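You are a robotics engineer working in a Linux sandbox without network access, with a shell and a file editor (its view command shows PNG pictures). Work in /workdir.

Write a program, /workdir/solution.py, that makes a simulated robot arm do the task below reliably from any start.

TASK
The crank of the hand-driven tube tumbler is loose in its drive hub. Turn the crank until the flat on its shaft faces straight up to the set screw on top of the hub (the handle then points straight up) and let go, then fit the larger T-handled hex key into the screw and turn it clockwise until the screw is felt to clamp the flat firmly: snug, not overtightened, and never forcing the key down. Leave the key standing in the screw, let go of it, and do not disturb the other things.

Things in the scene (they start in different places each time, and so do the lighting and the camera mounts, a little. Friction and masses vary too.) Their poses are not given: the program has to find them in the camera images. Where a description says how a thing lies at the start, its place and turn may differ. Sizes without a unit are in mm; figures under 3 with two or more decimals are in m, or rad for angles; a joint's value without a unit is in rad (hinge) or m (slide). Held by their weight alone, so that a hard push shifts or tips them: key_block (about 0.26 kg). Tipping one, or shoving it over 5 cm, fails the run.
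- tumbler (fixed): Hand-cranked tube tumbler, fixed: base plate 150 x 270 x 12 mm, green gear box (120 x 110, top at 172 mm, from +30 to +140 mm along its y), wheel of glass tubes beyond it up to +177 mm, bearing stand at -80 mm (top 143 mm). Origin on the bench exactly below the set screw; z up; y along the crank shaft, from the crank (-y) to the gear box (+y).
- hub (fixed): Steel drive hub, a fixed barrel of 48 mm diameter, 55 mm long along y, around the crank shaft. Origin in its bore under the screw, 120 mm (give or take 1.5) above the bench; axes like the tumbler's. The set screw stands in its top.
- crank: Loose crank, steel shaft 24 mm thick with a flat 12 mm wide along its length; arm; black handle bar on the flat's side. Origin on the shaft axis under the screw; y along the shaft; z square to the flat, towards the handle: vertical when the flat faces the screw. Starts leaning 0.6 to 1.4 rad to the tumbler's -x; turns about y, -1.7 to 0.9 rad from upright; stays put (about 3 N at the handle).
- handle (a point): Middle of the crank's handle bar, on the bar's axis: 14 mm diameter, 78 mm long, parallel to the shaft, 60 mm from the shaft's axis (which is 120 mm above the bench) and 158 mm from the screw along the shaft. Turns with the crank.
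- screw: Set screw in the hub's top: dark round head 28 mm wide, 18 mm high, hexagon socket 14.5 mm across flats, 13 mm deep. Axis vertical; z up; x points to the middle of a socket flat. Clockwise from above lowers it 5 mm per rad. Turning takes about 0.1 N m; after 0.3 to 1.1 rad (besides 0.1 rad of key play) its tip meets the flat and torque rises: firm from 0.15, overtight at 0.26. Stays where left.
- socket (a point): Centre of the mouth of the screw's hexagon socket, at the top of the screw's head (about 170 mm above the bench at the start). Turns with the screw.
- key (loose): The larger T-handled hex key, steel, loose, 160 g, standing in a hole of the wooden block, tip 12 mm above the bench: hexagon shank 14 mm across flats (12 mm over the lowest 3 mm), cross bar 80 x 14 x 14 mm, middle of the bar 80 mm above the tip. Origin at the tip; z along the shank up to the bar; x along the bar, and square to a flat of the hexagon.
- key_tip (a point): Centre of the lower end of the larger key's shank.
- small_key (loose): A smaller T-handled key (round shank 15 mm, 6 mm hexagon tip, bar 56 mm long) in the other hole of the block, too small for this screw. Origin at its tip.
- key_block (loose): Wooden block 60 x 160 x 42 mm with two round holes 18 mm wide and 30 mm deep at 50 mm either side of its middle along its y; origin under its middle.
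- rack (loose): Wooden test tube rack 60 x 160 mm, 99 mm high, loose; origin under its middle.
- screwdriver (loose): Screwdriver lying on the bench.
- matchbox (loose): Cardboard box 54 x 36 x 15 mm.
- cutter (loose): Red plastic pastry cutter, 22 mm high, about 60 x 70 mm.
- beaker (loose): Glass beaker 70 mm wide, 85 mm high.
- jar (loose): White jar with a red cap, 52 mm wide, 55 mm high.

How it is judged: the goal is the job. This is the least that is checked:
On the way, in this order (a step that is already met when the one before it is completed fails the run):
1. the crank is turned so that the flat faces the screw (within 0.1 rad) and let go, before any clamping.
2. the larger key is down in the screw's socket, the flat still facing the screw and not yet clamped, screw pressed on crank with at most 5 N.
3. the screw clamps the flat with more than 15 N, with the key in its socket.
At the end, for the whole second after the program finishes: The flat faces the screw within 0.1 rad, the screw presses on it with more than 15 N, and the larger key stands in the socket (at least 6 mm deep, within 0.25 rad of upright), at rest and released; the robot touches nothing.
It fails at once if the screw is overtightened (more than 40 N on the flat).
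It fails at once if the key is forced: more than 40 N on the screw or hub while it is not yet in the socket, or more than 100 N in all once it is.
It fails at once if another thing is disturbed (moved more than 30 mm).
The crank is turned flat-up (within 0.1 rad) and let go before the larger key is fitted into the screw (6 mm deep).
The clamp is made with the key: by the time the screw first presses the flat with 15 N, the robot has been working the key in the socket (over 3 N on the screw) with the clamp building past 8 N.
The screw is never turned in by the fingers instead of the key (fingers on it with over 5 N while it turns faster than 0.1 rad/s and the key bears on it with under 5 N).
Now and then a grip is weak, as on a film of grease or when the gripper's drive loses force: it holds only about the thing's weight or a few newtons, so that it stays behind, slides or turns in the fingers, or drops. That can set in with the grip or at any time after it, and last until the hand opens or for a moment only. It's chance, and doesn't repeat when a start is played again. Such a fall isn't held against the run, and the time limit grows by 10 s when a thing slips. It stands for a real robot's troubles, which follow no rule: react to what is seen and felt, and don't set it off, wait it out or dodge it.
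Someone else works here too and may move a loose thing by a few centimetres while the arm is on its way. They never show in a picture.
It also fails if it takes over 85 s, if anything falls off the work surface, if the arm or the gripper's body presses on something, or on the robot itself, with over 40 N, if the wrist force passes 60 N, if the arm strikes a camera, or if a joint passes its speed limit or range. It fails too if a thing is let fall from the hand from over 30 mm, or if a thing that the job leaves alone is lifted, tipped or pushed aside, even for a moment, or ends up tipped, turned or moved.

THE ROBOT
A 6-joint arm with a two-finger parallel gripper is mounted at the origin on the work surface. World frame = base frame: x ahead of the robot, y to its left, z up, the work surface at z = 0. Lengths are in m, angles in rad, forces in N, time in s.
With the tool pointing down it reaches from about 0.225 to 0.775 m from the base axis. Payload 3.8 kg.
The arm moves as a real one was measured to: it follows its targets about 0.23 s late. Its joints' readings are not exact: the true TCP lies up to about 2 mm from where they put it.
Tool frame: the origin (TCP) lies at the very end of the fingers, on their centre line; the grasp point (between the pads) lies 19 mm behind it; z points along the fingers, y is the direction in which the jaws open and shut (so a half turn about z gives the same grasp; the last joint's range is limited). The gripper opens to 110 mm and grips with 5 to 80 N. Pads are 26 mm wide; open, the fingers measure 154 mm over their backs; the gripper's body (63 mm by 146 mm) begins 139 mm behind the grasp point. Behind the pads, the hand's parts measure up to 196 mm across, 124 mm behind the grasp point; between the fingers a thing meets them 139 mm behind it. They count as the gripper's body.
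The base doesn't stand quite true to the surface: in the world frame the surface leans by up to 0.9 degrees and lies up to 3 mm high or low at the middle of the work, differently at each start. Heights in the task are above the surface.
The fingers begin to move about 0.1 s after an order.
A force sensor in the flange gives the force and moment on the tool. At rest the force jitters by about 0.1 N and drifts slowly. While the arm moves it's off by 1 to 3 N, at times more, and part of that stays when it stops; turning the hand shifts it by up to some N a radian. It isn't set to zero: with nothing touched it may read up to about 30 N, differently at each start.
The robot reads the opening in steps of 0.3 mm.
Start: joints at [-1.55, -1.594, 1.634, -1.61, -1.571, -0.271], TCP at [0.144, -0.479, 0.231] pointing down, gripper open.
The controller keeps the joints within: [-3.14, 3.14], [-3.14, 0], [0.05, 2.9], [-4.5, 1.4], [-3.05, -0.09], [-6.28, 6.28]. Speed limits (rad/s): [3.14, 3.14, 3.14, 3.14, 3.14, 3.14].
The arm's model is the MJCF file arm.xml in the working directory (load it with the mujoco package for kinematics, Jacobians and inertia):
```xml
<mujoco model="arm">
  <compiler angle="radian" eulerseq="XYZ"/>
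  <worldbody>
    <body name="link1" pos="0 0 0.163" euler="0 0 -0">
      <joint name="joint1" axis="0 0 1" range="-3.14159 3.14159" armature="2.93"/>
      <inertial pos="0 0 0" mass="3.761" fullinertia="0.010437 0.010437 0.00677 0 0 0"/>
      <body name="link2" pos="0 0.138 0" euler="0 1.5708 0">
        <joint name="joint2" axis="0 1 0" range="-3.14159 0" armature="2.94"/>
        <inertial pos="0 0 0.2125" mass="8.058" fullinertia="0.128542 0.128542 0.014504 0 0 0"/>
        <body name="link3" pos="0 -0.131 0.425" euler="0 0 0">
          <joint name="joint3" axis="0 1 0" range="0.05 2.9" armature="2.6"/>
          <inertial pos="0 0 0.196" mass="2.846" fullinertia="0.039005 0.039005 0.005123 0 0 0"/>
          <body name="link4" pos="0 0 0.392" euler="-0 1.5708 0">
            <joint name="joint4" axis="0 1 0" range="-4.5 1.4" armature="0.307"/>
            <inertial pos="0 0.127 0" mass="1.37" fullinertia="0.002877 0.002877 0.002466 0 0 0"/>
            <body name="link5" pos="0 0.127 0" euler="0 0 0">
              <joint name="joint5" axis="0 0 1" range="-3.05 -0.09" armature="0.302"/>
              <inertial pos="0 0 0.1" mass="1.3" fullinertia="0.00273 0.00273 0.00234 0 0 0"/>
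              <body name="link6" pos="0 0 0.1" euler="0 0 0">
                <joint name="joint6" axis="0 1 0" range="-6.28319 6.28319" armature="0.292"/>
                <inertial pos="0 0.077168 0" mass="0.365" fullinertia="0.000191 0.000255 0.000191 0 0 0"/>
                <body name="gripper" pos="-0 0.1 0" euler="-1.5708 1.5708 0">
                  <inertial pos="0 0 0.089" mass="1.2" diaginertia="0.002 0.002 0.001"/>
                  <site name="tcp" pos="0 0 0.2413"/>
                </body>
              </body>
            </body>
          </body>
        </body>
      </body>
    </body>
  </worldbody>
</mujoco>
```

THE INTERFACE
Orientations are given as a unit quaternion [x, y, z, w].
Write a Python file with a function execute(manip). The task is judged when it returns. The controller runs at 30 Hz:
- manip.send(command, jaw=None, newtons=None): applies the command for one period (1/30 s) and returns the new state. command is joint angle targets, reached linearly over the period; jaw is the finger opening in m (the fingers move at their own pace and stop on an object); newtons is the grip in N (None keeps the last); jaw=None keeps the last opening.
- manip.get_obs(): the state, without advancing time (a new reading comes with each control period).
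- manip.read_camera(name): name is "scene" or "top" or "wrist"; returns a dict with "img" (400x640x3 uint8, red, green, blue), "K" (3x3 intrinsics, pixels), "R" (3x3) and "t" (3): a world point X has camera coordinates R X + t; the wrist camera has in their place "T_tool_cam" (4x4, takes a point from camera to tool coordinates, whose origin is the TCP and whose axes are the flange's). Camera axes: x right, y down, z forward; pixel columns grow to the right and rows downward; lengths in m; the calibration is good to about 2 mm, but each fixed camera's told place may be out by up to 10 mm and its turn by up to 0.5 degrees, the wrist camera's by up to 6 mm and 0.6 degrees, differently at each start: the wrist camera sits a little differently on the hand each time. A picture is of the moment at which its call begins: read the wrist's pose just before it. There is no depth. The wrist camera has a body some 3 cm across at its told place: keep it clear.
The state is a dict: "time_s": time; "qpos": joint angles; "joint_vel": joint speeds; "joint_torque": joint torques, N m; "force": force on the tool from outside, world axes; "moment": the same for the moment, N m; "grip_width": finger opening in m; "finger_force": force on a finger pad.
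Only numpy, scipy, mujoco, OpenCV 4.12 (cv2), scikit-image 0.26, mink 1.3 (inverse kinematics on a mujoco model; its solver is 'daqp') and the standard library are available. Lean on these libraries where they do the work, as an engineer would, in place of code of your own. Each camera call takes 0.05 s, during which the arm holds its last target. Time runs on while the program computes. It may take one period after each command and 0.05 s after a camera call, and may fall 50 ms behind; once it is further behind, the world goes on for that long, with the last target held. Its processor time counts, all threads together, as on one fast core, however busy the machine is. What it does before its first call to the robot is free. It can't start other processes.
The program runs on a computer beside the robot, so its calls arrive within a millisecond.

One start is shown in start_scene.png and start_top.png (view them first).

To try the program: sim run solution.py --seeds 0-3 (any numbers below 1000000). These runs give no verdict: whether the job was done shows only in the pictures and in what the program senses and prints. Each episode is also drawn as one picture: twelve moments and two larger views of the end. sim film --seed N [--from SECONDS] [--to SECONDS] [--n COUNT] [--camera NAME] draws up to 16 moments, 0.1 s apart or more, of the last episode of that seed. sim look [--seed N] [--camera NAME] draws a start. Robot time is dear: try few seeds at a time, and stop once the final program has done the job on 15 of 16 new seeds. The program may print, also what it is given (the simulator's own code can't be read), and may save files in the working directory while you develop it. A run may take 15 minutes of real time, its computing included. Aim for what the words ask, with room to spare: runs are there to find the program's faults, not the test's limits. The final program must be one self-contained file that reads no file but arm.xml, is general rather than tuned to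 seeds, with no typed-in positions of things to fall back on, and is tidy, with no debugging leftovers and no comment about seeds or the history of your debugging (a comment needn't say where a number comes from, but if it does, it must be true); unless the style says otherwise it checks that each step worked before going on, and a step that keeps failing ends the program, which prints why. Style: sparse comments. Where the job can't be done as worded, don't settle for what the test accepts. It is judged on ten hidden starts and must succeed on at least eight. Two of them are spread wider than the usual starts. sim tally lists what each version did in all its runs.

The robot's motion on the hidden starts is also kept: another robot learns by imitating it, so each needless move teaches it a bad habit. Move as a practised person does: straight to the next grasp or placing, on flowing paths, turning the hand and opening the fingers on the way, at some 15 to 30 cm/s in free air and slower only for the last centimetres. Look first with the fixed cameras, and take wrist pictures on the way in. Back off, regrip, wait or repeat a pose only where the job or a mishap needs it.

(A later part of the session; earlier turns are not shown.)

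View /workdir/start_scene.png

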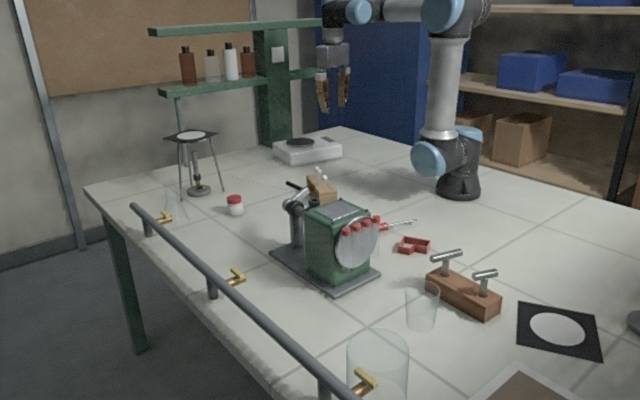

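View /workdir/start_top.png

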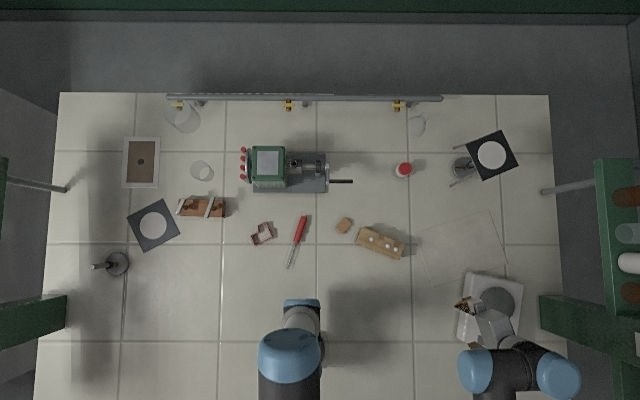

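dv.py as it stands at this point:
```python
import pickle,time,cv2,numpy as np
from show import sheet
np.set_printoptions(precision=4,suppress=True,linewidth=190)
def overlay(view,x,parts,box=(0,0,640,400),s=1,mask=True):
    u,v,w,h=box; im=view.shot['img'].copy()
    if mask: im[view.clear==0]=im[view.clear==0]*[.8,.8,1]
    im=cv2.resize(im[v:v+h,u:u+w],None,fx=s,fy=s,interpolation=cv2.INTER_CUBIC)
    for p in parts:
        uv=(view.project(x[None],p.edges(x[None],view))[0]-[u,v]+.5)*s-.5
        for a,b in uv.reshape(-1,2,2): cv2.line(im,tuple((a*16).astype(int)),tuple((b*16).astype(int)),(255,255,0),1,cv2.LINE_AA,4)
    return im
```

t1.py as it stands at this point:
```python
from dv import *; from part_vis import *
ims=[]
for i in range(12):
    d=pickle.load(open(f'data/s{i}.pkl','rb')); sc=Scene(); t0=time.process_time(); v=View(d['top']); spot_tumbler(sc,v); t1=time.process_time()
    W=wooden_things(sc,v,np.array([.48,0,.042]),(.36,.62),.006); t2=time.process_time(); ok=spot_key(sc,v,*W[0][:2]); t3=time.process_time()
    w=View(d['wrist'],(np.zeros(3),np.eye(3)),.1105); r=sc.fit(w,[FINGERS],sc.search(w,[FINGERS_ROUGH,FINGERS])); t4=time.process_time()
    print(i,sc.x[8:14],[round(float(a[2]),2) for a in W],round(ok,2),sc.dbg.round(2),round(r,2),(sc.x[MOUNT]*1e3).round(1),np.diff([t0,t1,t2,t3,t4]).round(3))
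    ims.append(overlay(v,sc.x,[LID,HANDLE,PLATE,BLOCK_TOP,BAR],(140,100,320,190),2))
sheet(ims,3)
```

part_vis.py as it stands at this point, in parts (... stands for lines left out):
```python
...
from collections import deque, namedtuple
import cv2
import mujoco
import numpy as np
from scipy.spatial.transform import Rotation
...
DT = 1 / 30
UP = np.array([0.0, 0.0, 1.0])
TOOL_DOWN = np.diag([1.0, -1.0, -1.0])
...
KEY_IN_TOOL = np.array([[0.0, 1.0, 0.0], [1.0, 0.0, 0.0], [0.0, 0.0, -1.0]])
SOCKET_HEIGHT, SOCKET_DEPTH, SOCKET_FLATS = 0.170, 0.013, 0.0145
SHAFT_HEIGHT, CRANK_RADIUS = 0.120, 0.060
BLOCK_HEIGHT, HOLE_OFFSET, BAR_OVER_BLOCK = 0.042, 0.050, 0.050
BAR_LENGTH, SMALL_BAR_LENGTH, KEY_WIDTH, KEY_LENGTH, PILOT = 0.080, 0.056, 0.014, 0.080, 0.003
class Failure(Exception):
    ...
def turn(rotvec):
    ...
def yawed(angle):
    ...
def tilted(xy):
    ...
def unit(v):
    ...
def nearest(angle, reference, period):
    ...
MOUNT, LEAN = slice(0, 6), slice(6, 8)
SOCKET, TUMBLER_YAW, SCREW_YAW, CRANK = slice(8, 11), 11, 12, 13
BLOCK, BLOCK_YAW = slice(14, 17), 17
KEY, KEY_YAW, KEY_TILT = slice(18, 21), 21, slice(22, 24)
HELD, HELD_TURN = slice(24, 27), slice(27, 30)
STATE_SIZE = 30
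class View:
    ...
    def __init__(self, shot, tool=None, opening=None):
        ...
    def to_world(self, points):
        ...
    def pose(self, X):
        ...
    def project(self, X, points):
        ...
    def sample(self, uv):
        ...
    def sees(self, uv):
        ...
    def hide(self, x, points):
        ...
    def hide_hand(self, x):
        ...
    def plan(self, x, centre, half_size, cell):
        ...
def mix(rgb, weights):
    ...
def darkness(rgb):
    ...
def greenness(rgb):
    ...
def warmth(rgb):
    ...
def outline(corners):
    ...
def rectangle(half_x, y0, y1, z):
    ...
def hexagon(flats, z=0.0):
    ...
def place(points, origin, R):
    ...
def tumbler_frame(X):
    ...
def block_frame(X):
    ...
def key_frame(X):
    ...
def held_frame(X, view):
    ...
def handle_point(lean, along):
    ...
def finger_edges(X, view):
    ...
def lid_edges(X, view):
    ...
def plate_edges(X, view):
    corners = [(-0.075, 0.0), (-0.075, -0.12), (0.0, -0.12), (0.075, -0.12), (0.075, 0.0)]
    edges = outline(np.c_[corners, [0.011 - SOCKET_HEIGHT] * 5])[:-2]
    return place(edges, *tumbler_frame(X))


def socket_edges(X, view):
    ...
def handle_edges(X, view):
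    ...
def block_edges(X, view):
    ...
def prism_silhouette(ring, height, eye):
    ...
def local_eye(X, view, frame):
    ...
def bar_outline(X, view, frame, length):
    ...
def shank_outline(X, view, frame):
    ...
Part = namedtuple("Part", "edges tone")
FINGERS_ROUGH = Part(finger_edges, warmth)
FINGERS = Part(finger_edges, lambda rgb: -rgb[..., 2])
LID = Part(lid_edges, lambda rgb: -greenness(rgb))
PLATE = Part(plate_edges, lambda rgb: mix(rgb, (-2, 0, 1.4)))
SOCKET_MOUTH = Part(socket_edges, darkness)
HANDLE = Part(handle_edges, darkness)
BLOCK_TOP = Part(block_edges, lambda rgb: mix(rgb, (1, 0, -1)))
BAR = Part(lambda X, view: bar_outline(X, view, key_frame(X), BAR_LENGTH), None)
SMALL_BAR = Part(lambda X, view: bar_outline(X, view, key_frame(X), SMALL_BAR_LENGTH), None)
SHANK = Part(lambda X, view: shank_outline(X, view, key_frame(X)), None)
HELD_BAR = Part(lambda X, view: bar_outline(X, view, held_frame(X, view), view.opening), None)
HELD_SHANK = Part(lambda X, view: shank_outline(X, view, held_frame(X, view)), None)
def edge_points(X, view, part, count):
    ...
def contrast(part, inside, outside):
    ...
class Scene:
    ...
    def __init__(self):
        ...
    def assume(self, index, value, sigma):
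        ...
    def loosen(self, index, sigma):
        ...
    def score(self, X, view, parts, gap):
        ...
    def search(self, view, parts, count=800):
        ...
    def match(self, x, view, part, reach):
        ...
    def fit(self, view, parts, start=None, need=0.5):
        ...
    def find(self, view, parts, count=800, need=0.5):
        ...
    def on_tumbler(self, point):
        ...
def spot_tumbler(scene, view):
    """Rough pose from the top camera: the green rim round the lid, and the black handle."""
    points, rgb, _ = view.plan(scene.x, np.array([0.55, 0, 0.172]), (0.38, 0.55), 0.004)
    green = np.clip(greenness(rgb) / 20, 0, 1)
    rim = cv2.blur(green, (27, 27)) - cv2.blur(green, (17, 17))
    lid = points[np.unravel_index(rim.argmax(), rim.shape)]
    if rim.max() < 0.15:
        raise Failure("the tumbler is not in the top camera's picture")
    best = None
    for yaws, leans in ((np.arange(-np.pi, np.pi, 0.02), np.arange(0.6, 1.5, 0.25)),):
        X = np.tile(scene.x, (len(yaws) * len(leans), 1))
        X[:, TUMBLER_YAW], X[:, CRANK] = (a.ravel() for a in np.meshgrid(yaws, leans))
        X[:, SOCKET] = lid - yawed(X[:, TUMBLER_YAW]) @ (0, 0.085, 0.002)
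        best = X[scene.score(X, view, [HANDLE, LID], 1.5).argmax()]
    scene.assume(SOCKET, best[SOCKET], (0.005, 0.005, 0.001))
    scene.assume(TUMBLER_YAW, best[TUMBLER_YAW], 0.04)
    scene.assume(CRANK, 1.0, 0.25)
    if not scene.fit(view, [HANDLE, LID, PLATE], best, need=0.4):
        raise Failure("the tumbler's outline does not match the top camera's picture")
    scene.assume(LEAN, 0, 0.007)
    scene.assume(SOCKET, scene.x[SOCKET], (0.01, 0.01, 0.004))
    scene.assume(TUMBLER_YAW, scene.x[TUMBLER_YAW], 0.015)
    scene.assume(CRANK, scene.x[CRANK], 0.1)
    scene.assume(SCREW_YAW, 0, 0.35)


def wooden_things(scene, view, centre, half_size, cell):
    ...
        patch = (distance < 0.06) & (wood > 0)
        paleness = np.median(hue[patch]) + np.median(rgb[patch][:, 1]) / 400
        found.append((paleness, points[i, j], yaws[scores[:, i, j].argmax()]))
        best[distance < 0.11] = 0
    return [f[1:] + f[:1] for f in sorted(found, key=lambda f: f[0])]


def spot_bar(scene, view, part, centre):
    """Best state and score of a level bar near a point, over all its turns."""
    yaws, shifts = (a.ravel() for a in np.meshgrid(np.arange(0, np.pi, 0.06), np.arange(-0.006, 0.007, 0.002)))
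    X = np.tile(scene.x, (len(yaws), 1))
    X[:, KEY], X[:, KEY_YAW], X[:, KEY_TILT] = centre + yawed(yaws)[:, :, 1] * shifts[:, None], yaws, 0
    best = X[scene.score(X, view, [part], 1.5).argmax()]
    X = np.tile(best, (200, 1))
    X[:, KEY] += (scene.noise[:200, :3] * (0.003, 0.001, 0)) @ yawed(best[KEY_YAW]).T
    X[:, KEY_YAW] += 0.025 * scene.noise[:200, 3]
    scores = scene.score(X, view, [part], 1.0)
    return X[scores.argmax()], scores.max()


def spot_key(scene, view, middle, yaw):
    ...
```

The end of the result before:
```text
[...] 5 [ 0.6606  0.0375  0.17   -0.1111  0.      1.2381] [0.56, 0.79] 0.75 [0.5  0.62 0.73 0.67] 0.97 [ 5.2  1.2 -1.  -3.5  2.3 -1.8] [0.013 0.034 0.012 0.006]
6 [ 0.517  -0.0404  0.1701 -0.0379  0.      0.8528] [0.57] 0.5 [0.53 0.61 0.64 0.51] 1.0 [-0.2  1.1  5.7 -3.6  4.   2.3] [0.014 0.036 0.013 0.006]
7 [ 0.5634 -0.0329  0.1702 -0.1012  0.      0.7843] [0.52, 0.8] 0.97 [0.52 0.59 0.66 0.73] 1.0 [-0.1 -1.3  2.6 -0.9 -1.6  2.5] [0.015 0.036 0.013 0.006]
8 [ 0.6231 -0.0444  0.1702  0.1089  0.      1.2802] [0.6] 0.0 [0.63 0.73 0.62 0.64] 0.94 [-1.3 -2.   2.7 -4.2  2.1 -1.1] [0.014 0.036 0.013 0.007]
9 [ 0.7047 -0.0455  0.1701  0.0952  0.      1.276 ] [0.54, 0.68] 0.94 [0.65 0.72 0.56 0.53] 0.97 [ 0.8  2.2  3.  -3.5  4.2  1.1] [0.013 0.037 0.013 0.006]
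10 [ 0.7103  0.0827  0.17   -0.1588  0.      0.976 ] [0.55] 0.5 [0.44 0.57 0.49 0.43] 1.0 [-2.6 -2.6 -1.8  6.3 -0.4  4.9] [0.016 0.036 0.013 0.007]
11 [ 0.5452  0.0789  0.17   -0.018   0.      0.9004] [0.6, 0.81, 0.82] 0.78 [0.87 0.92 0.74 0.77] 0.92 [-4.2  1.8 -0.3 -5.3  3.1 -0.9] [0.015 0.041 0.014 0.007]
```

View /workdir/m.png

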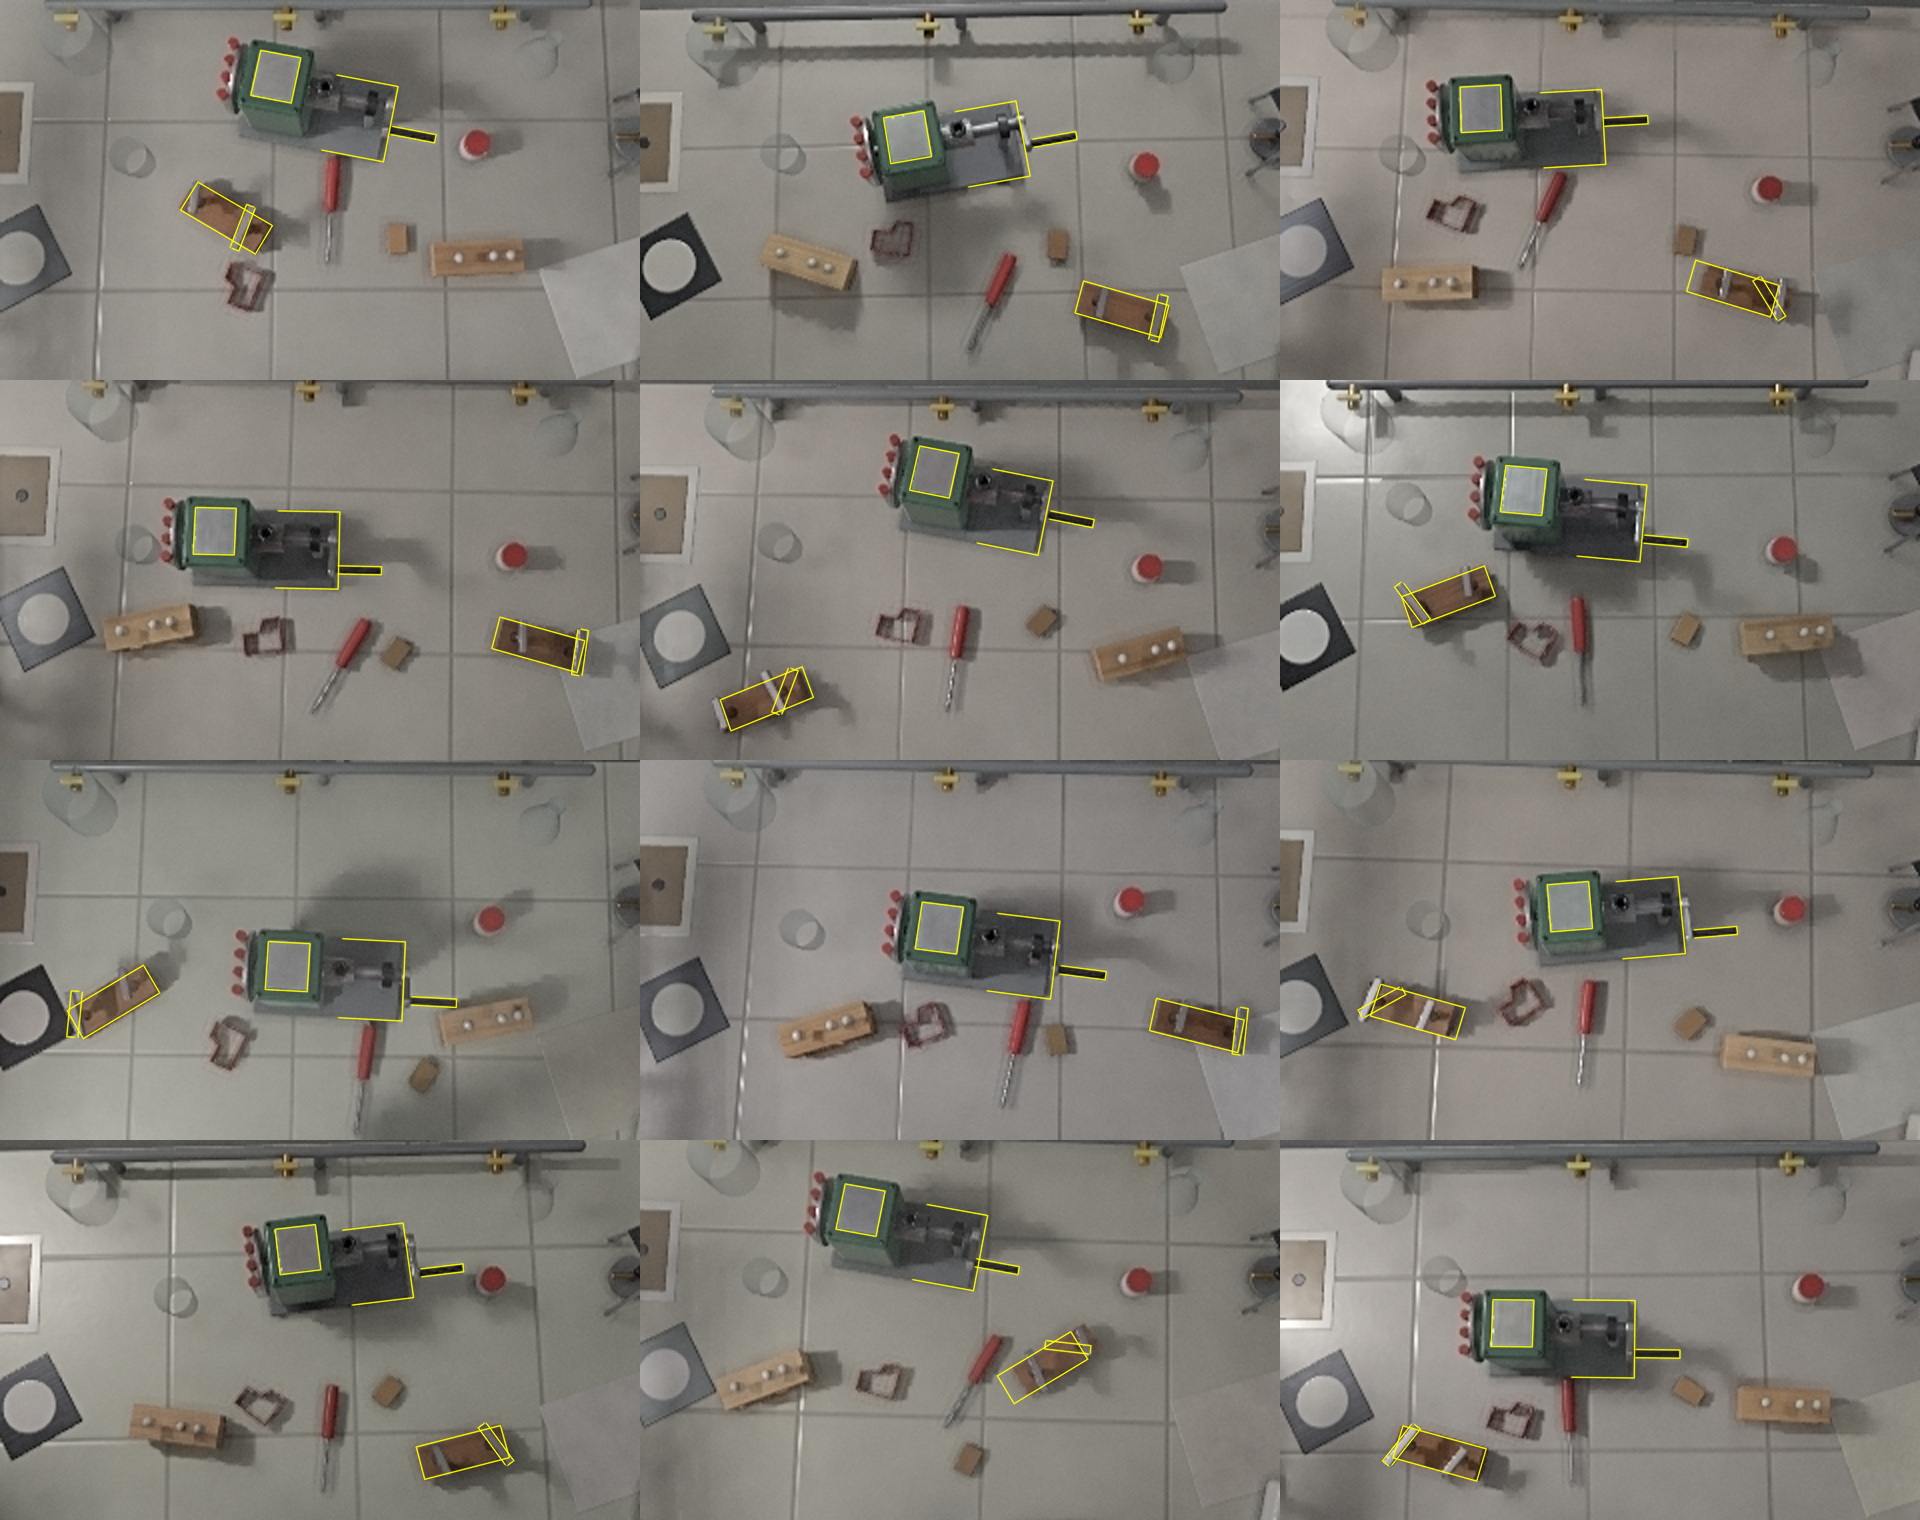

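```bash
cd /workdir; python - <<'E'
s=open('part_vis.py').read()
i=s.index('def spot_bar')
s=s[:i]+'''def bar_score(scene, X, view, part):
    """Edge score of a bar, less a penalty if its top is not an even grey."""
    spine = np.linspace(-0.024, 0.024, 5)[:, None] * (1, 0, 0) + UP * KEY_WIDTH / 2
    rgb = view.sample(view.project(X, place(spine, *key_frame(X))))
    tint = np.clip((np.maximum(warmth(rgb), greenness(rgb)) - 12) / 40, 0, 1).mean(axis=1)
    return scene.score(X, view, [part], 1.3) - 0.7 * tint - darkness(rgb).std(axis=1) / 200


def refine_bar(scene, x, view, part):
    X = np.tile(x, (200, 1))
    X[:, KEY] += (scene.noise[:200, :3] * (0.003, 0.001, 0)) @ yawed(x[KEY_YAW]).T
    X[:, KEY_YAW] += 0.04 * scene.noise[:200, 3]
    scores = bar_score(scene, X, view, part)
    return X[scores.argmax()], scores.max()


def spot_key(scene, view, middle, yaw):
    """Fit the block, find the pair of bars along it, and take the longer one."""
    scene.assume(BLOCK, middle, (0.005, 0.005, 0.002))
    scene.assume(BLOCK_YAW, yaw, 0.06)
    x = scene.search(view, [BLOCK_TOP], 400)
    yaws, shifts = np.meshgrid(np.arange(0, np.pi, 0.1), np.arange(-0.03, 0.031, 0.002))
    guesses, scores = [], []
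    for side in (-1, 1):
        X = np.tile(x, (yaws.size, 1))
        along = np.outer(shifts.ravel() + side * HOLE_OFFSET, yawed(x[BLOCK_YAW])[:, 1])
        X[:, KEY], X[:, KEY_YAW], X[:, KEY_TILT] = x[BLOCK] + along + BAR_OVER_BLOCK * UP, yaws.ravel(), 0
        guesses.append(X.reshape(*yaws.shape, -1))
        scores.append(bar_score(scene, X, view, SMALL_BAR).reshape(yaws.shape))
    misfit = np.subtract.outer(shifts[:, 0], shifts[:, 0]) / 0.02
    pairs = np.add.outer(scores[0].max(axis=1), scores[1].max(axis=1)) - misfit ** 2
    rows = np.unravel_index(pairs.argmax(), pairs.shape)
    bars = [X[row, score[row].argmax()] for X, score, row in zip(guesses, scores, rows)]
    large, small = ([refine_bar(scene, bar, view, part) for bar in bars] for part in (BAR, SMALL_BAR))
    scene.dbg = np.array([large[0][1], small[1][1], large[1][1], small[0][1]])
    best = large[int(large[1][1] + small[0][1] > large[0][1] + small[1][1])][0]
    scene.x[BLOCK] = (bars[0][KEY] + bars[1][KEY]) / 2 - BAR_OVER_BLOCK * UP
    scene.assume(KEY, best[KEY], 0.004)
    scene.assume(KEY_YAW, best[KEY_YAW], 0.05)
    scene.assume(KEY_TILT, 0, 0.012)
    return scene.fit(view, [BAR])
'''
s=s.replace('-0.12), (0.0, -0.12), (0.075, -0.12)','-0.115), (0.0, -0.115), (0.075, -0.115)')
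a=s.index('    best = None\n'); b=s.index('    scene.assume(SOCKET, best[SOCKET], (0.005')
s=s[:a]+'''    yaws, leans = np.meshgrid(np.arange(-np.pi, np.pi, 0.02), np.arange(0.6, 1.5, 0.25))
    X = np.tile(scene.x, (yaws.size, 1))
    X[:, TUMBLER_YAW], X[:, CRANK] = yaws.ravel(), leans.ravel()
    X[:, SOCKET] = lid - yawed(X[:, TUMBLER_YAW]) @ (0, 0.085, 0.002)
    best = X[scene.score(X, view, [HANDLE, LID], 1.5).argmax()]
'''+s[b:]
open('part_vis.py','w').write(s)
E
cat > t2.py <<'E'
from dv import *; from part_vis import *
P={c['tag']:c for f in('p1','p2') for c in pickle.load(open(f'data/{f}.pkl','rb'))[1]}
sc=Scene(); top=View(P['top']); spot_tumbler(sc,top)
def V(t,hide=True):
    c=P[t]; v=View(c,(c['p'],c['Rt']),c['obs']['grip_width'])
    if hide: v.hide_hand(sc.x)
    return v
w=V('start',0); sc.fit(w,[FINGERS],sc.search(w,[FINGERS_ROUGH,FINGERS])); ims=[]
T=[HANDLE,PLATE,SOCKET_MOUTH,LID]
for t in('h30','h22','pre','left'):
    if t=='left': sc.assume(CRANK,0,.2)
    t0=time.process_time(); v=V(t); r=sc.find(v,T); print(t,r,(sc.x[:8]*1e3).round(1),sc.x[8:14],np.sqrt(np.diag(sc.P))[8:14],time.process_time()-t0); ims.append(overlay(v,sc.x,T,(190,110,290,290),2))
for t in('k22','k13','k1','k2'):
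    t0=time.process_time(); v=V(t); W=wooden_things(sc,v,np.array([.33,-.28,.042]),(.16,.16),.005); r=spot_key(sc,v,*W[0][:2]); print(t,r,sc.dbg,sc.x[14:24],time.process_time()-t0); ims.append(overlay(v,sc.x,[BAR,SHANK],(190,60,290,290),2))
sc.assume(HELD,[0,0,-.024],[.001,.0003,.001]); sc.assume(HELD_TURN,0,.02)
for t in('k4','k5','s1','s2'):
    v=V(t); r=sc.fit(v,[HELD_BAR,HELD_SHANK]); o,R=held_frame(sc.x[None],v); print(t,r,sc.x[24:],(o[0]-R[0][:,2]*.077-v.tool[0])@v.tool[1]); ims.append(overlay(v,sc.x,[HELD_BAR,HELD_SHANK,SOCKET_MOUTH],(277,165,116,116),5))
sheet(ims,4,'m2.png')
E
export OMP_NUM_THREADS=1; python t1.py; python t2.py
```

View /workdir/m.png

View /workdir/m2.png

```text
0 [ 0.7212 -0.0171  0.1703 -0.213   0.      0.891 ] [0.61, 0.71] 0.94 [0.54 0.71 0.75 0.7 ] 0.97 [-3.3  2.6  2.9  5.4  1.1  4.8] [0.019 0.047 0.014 0.007]
1 [0.6445 0.0169 0.1699 0.1477 0.     0.8033] [0.55, 0.88] 0.69 [0.47 0.63 0.7  0.76] 1.0 [-0.9 -3.9  1.9  0.3 -1.   3.1] [0.017 0.038 0.013 0.007]
2 [0.6919 0.1181 0.1703 0.0769 0.     0.6121] [0.58, 0.84] 0.86 [0.59 0.83 0.77 0.79] 0.97 [-4.   0.9  0.6 -3.7  2.8 -0.3] [0.015 0.037 0.014 0.006]
3 [0.5847 0.1112 0.1702 0.0016 0.     1.2384] [0.52, 0.79] 0.89 [0.58 0.66 0.73 0.83] 0.97 [ 1.   0.8  4.8  2.1 -0.8  3.6] [0.017 0.037 0.012 0.006]
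4 [ 0.6966 -0.0219  0.1699 -0.1835  0.      0.6441] [0.55, 0.72] 0.64 [0.85 0.72 0.54 0.79] 0.89 [ 2.   1.1 -0.4  1.1  1.1  1.8] [0.013 0.037 0.013 0.006]
5 [ 0.6608  0.0378  0.1699 -0.1055  0.      1.2625] [0.56, 0.79] 0.86 [0.51 0.75 0.65 0.71] 0.97 [ 5.2  1.2 -1.  -3.5  2.3 -1.8] [0.014 0.038 0.013 0.006]
6 [ 0.5172 -0.0416  0.1701 -0.0393  0.      0.8613] [0.57] 0.75 [0.52 0.73 0.76 0.61] 1.0 [-0.2  1.1  5.7 -3.6  4.   2.3] [0.013 0.039 0.014 0.006]
7 [ 0.564  -0.0328  0.1701 -0.0906  0.      0.8316] [0.52, 0.8] 0.97 [0.57 0.62 0.64 0.78] 1.0 [-0.1 -1.3  2.6 -0.9 -1.6  2.5] [0.013 0.037 0.013 0.006]
8 [ 0.6225 -0.0441  0.1702  0.1022  0.      1.2164] [0.6] 0.67 [0.9  0.95 0.58 0.8 ] 0.94 [-1.3 -2.   2.7 -4.2  2.1 -1.1] [0.013 0.034 0.012 0.005]
9 [ 0.7038 -0.0445  0.1701  0.0882  0.      1.2029] [0.54, 0.68] 0.94 [0.69 0.72 0.56 0.58] 0.97 [ 0.8  2.2  3.  -3.5  4.2  1.1] [0.013 0.033 0.012 0.006]
10 [ 0.7101  0.083   0.17   -0.1612  0.      0.9581] [0.55] 0.81 [0.5  0.67 0.69 0.76] 1.0 [-2.6 -2.6 -1.8  6.3 -0.4  4.9] [0.014 0.037 0.012 0.006]
11 [ 0.5454  0.0788  0.17   -0.0133  0.      0.9223] [0.6, 0.81, 0.82] 0.86 [0.89 0.92 0.71 0.85] 0.92 [-4.2  1.8 -0.3 -5.3  3.1 -0.9] [0.013 0.035 0.013 0.005]
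h30 0.8775510204081632 [-1.1 -4.   1.7 -0.2 -0.3  3.3 -1.9 10.5] [ 0.6573  0.0045  0.1683  0.1515 -0.7815  0.9182] [0.0007 0.0008 0.0008 0.0052 0.0718 0.0214] 0.015347990000000034
h22 0.9058823529411765 [-1.3 -4.3  1.9 -1.1  1.3  4.4 -2.2 13. ] [ 0.6576  0.0049  0.1685  0.1555 -0.8133  0.9417] [0.0005 0.0005 0.0007 0.0045 0.0463 0.0173] 0.017419030000000002
pre 0.54 [-1.3 -4.3  1.8 -1.1  1.2  4.3 -3.  14.4] [ 0.6576  0.005   0.1684  0.1574 -0.8209  0.951 ] [0.0005 0.0004 0.0006 0.004  0.0457 0.0149] 0.017454130000000012
left 0.5740740740740741 [-1.4 -3.8  1.9 -0.5  2.   1.2 -3.2 15.6] [ 0.6571  0.0053  0.1684  0.162  -0.8111  0.0193] [0.0004 0.0003 0.0006 0.0029 0.0437 0.0077] 0.017955300000000007
k22 0.8611111111111112 [0.385  0.4782 0.5762 0.6539] [ 0.3382 -0.2868  0.0414  2.8798  0.3226 -0.3361  0.0852  2.8136  0.0053  0.0001] 0.03596488999999997
k13 0.75 [0.2825 0.4207 0.5529 0.4009] [ 0.3399 -0.2878  0.0448  2.7489  0.3235 -0.3357  0.0916  2.816   0.0069 -0.0003] 0.03362491999999995
k1 0.7222222222222222 [0.3802 0.4339 0.6461 0.5839] [ 0.3425 -0.2846  0.0377  2.8798  0.3272 -0.3356  0.0894  2.817  -0.0093 -0.0013] 0.03396611999999999
k2 0.0 [0.041  0.1331 0.3008 0.0806] [ 0.3394 -0.2945  0.0423  2.8798  0.3256 -0.34    0.0923  2.79    0.      0.    ] 0.03502921000000003
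k4 0.7021276595744681 [ 0.0002 -0.0001 -0.0239  0.0075  0.0088  0.006 ] [ 0.0009 -0.0007  0.0531]
k5 0.6170212765957447 [ 0.0003 -0.     -0.0239  0.0074  0.0091  0.0076] [ 0.001  -0.0006  0.0531]
s1 0.6595744680851063 [ 0.0003 -0.     -0.024   0.0076  0.0077  0.0094] [ 0.0009 -0.0006  0.053 ]
s2 0.7872340425531915 [ 0.0003 -0.     -0.0241  0.0075  0.0071  0.011 ] [ 0.0009 -0.0006  0.0529]
```

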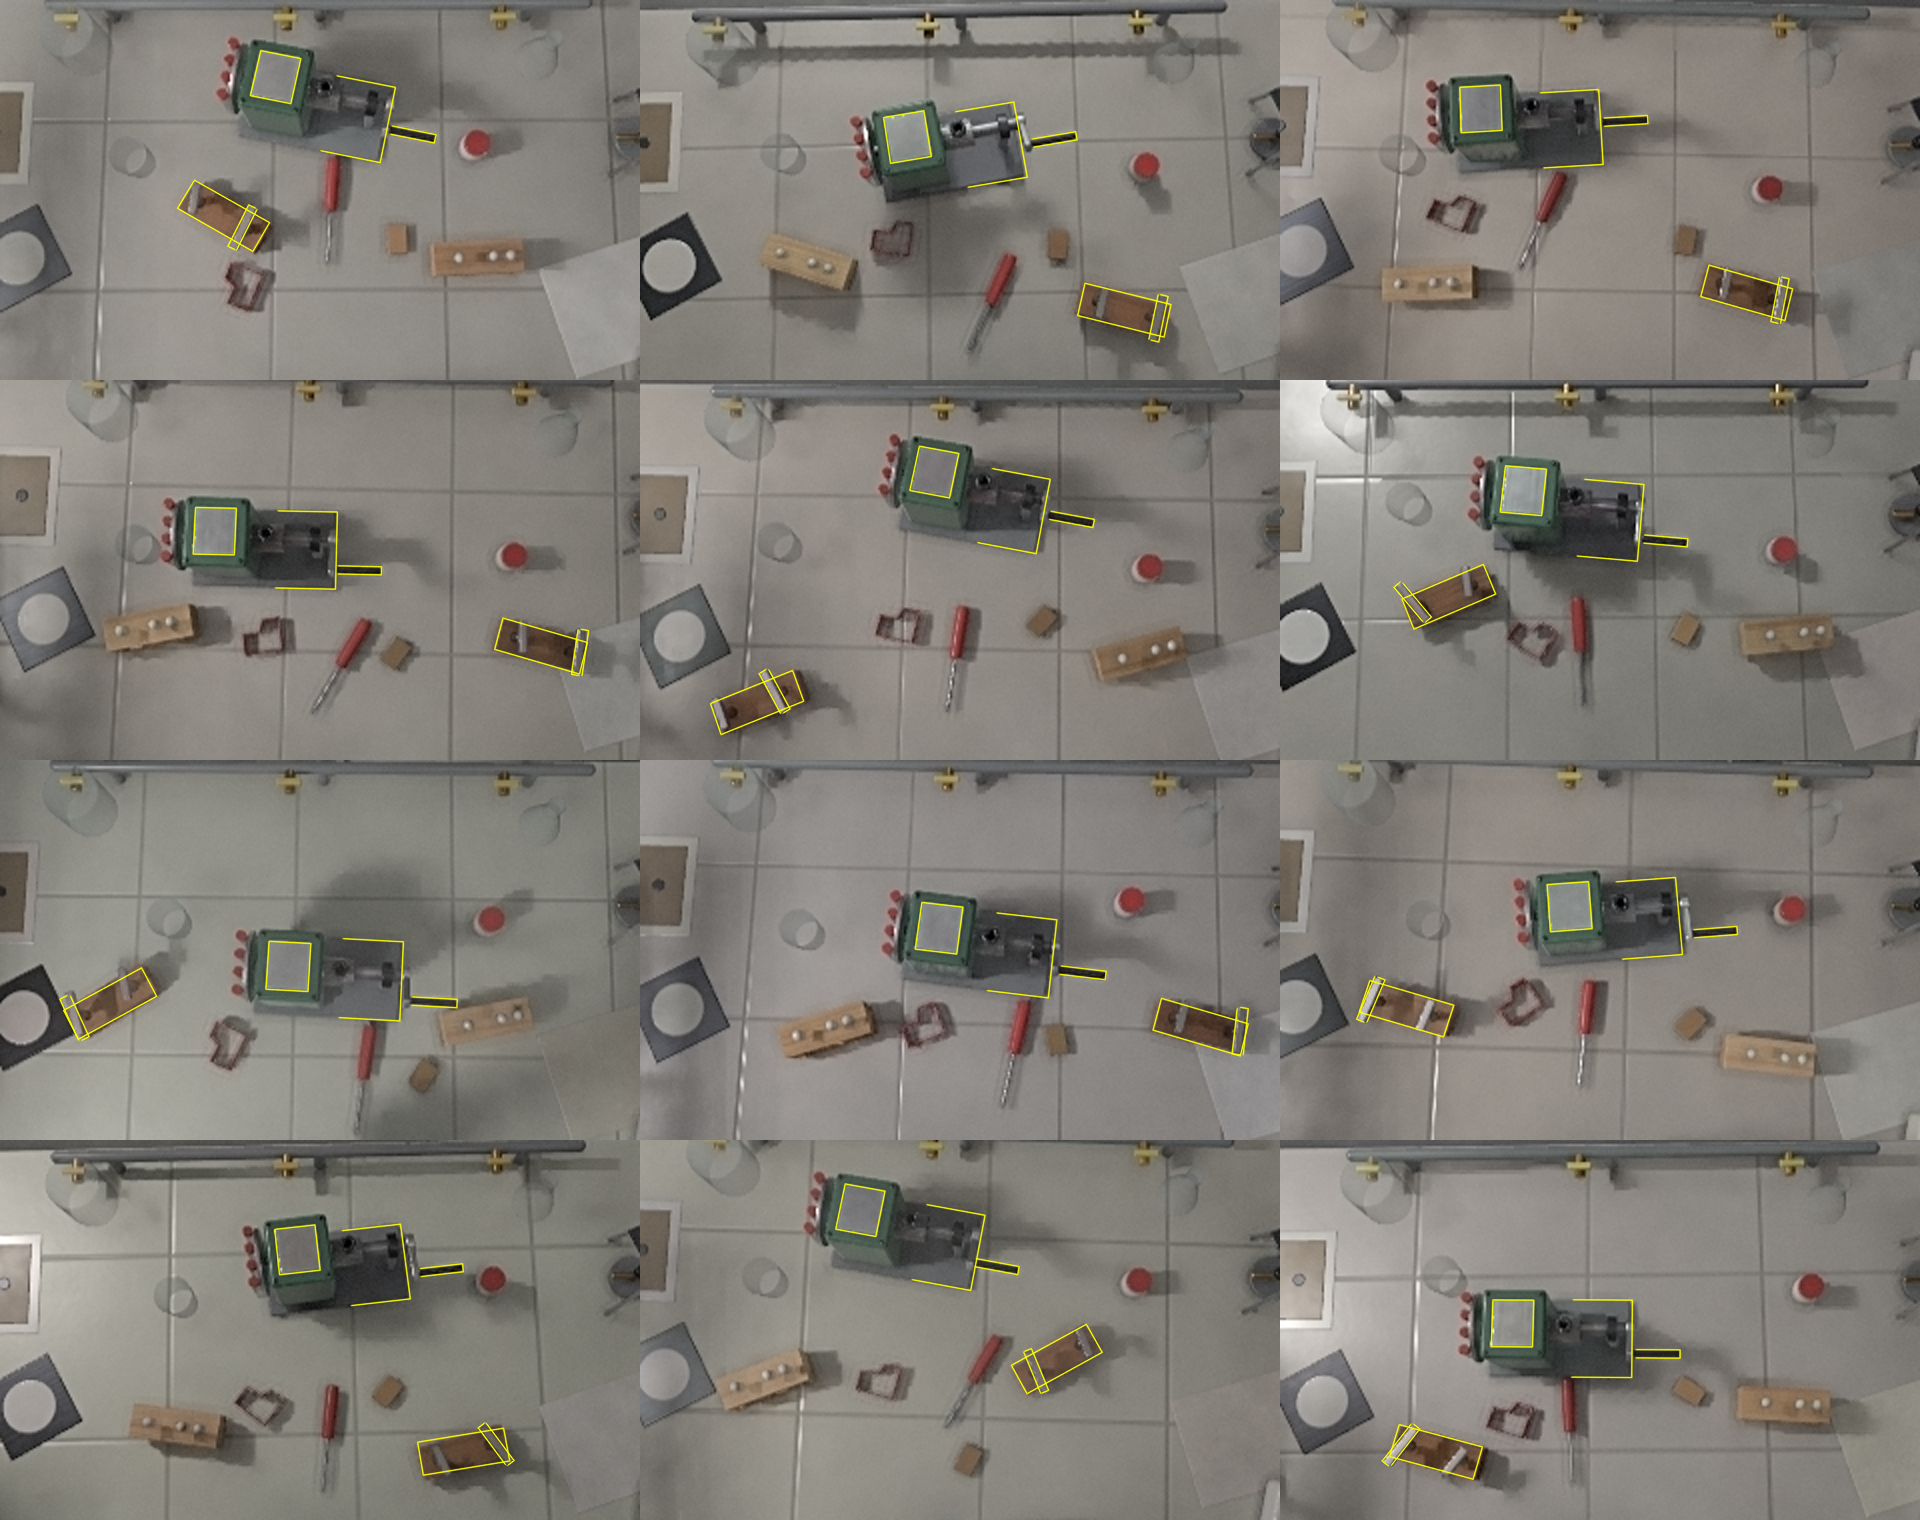

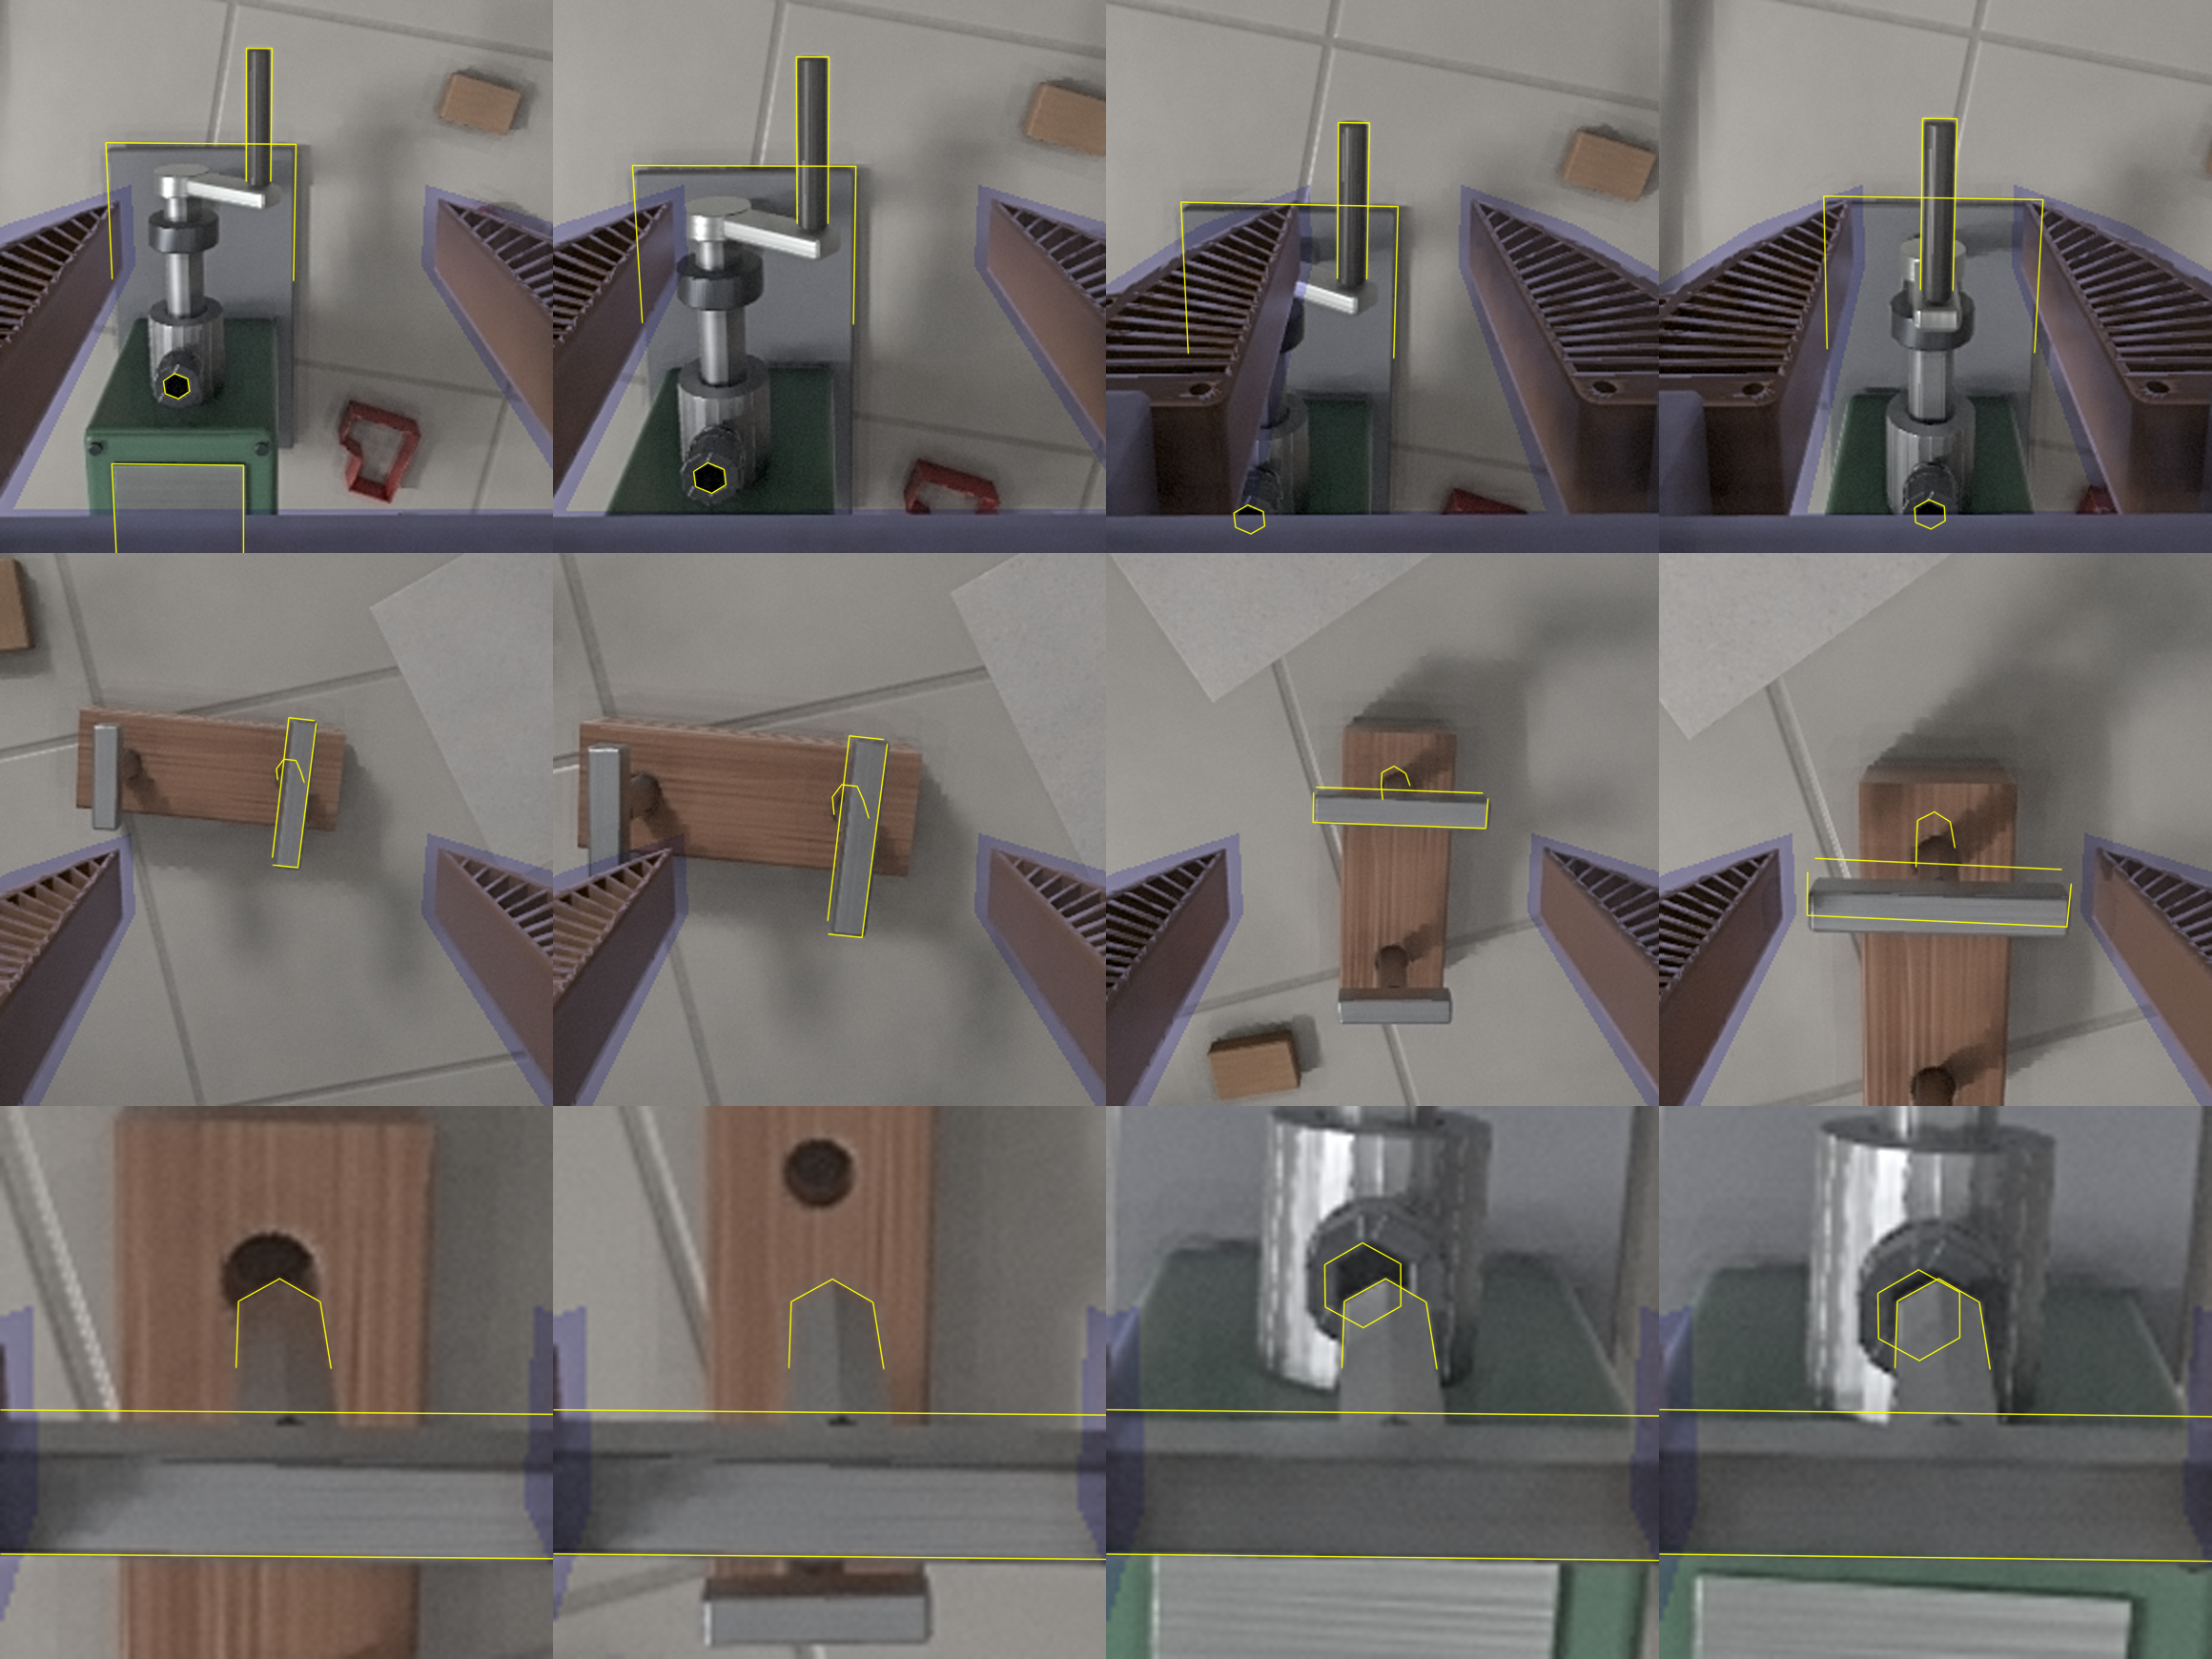

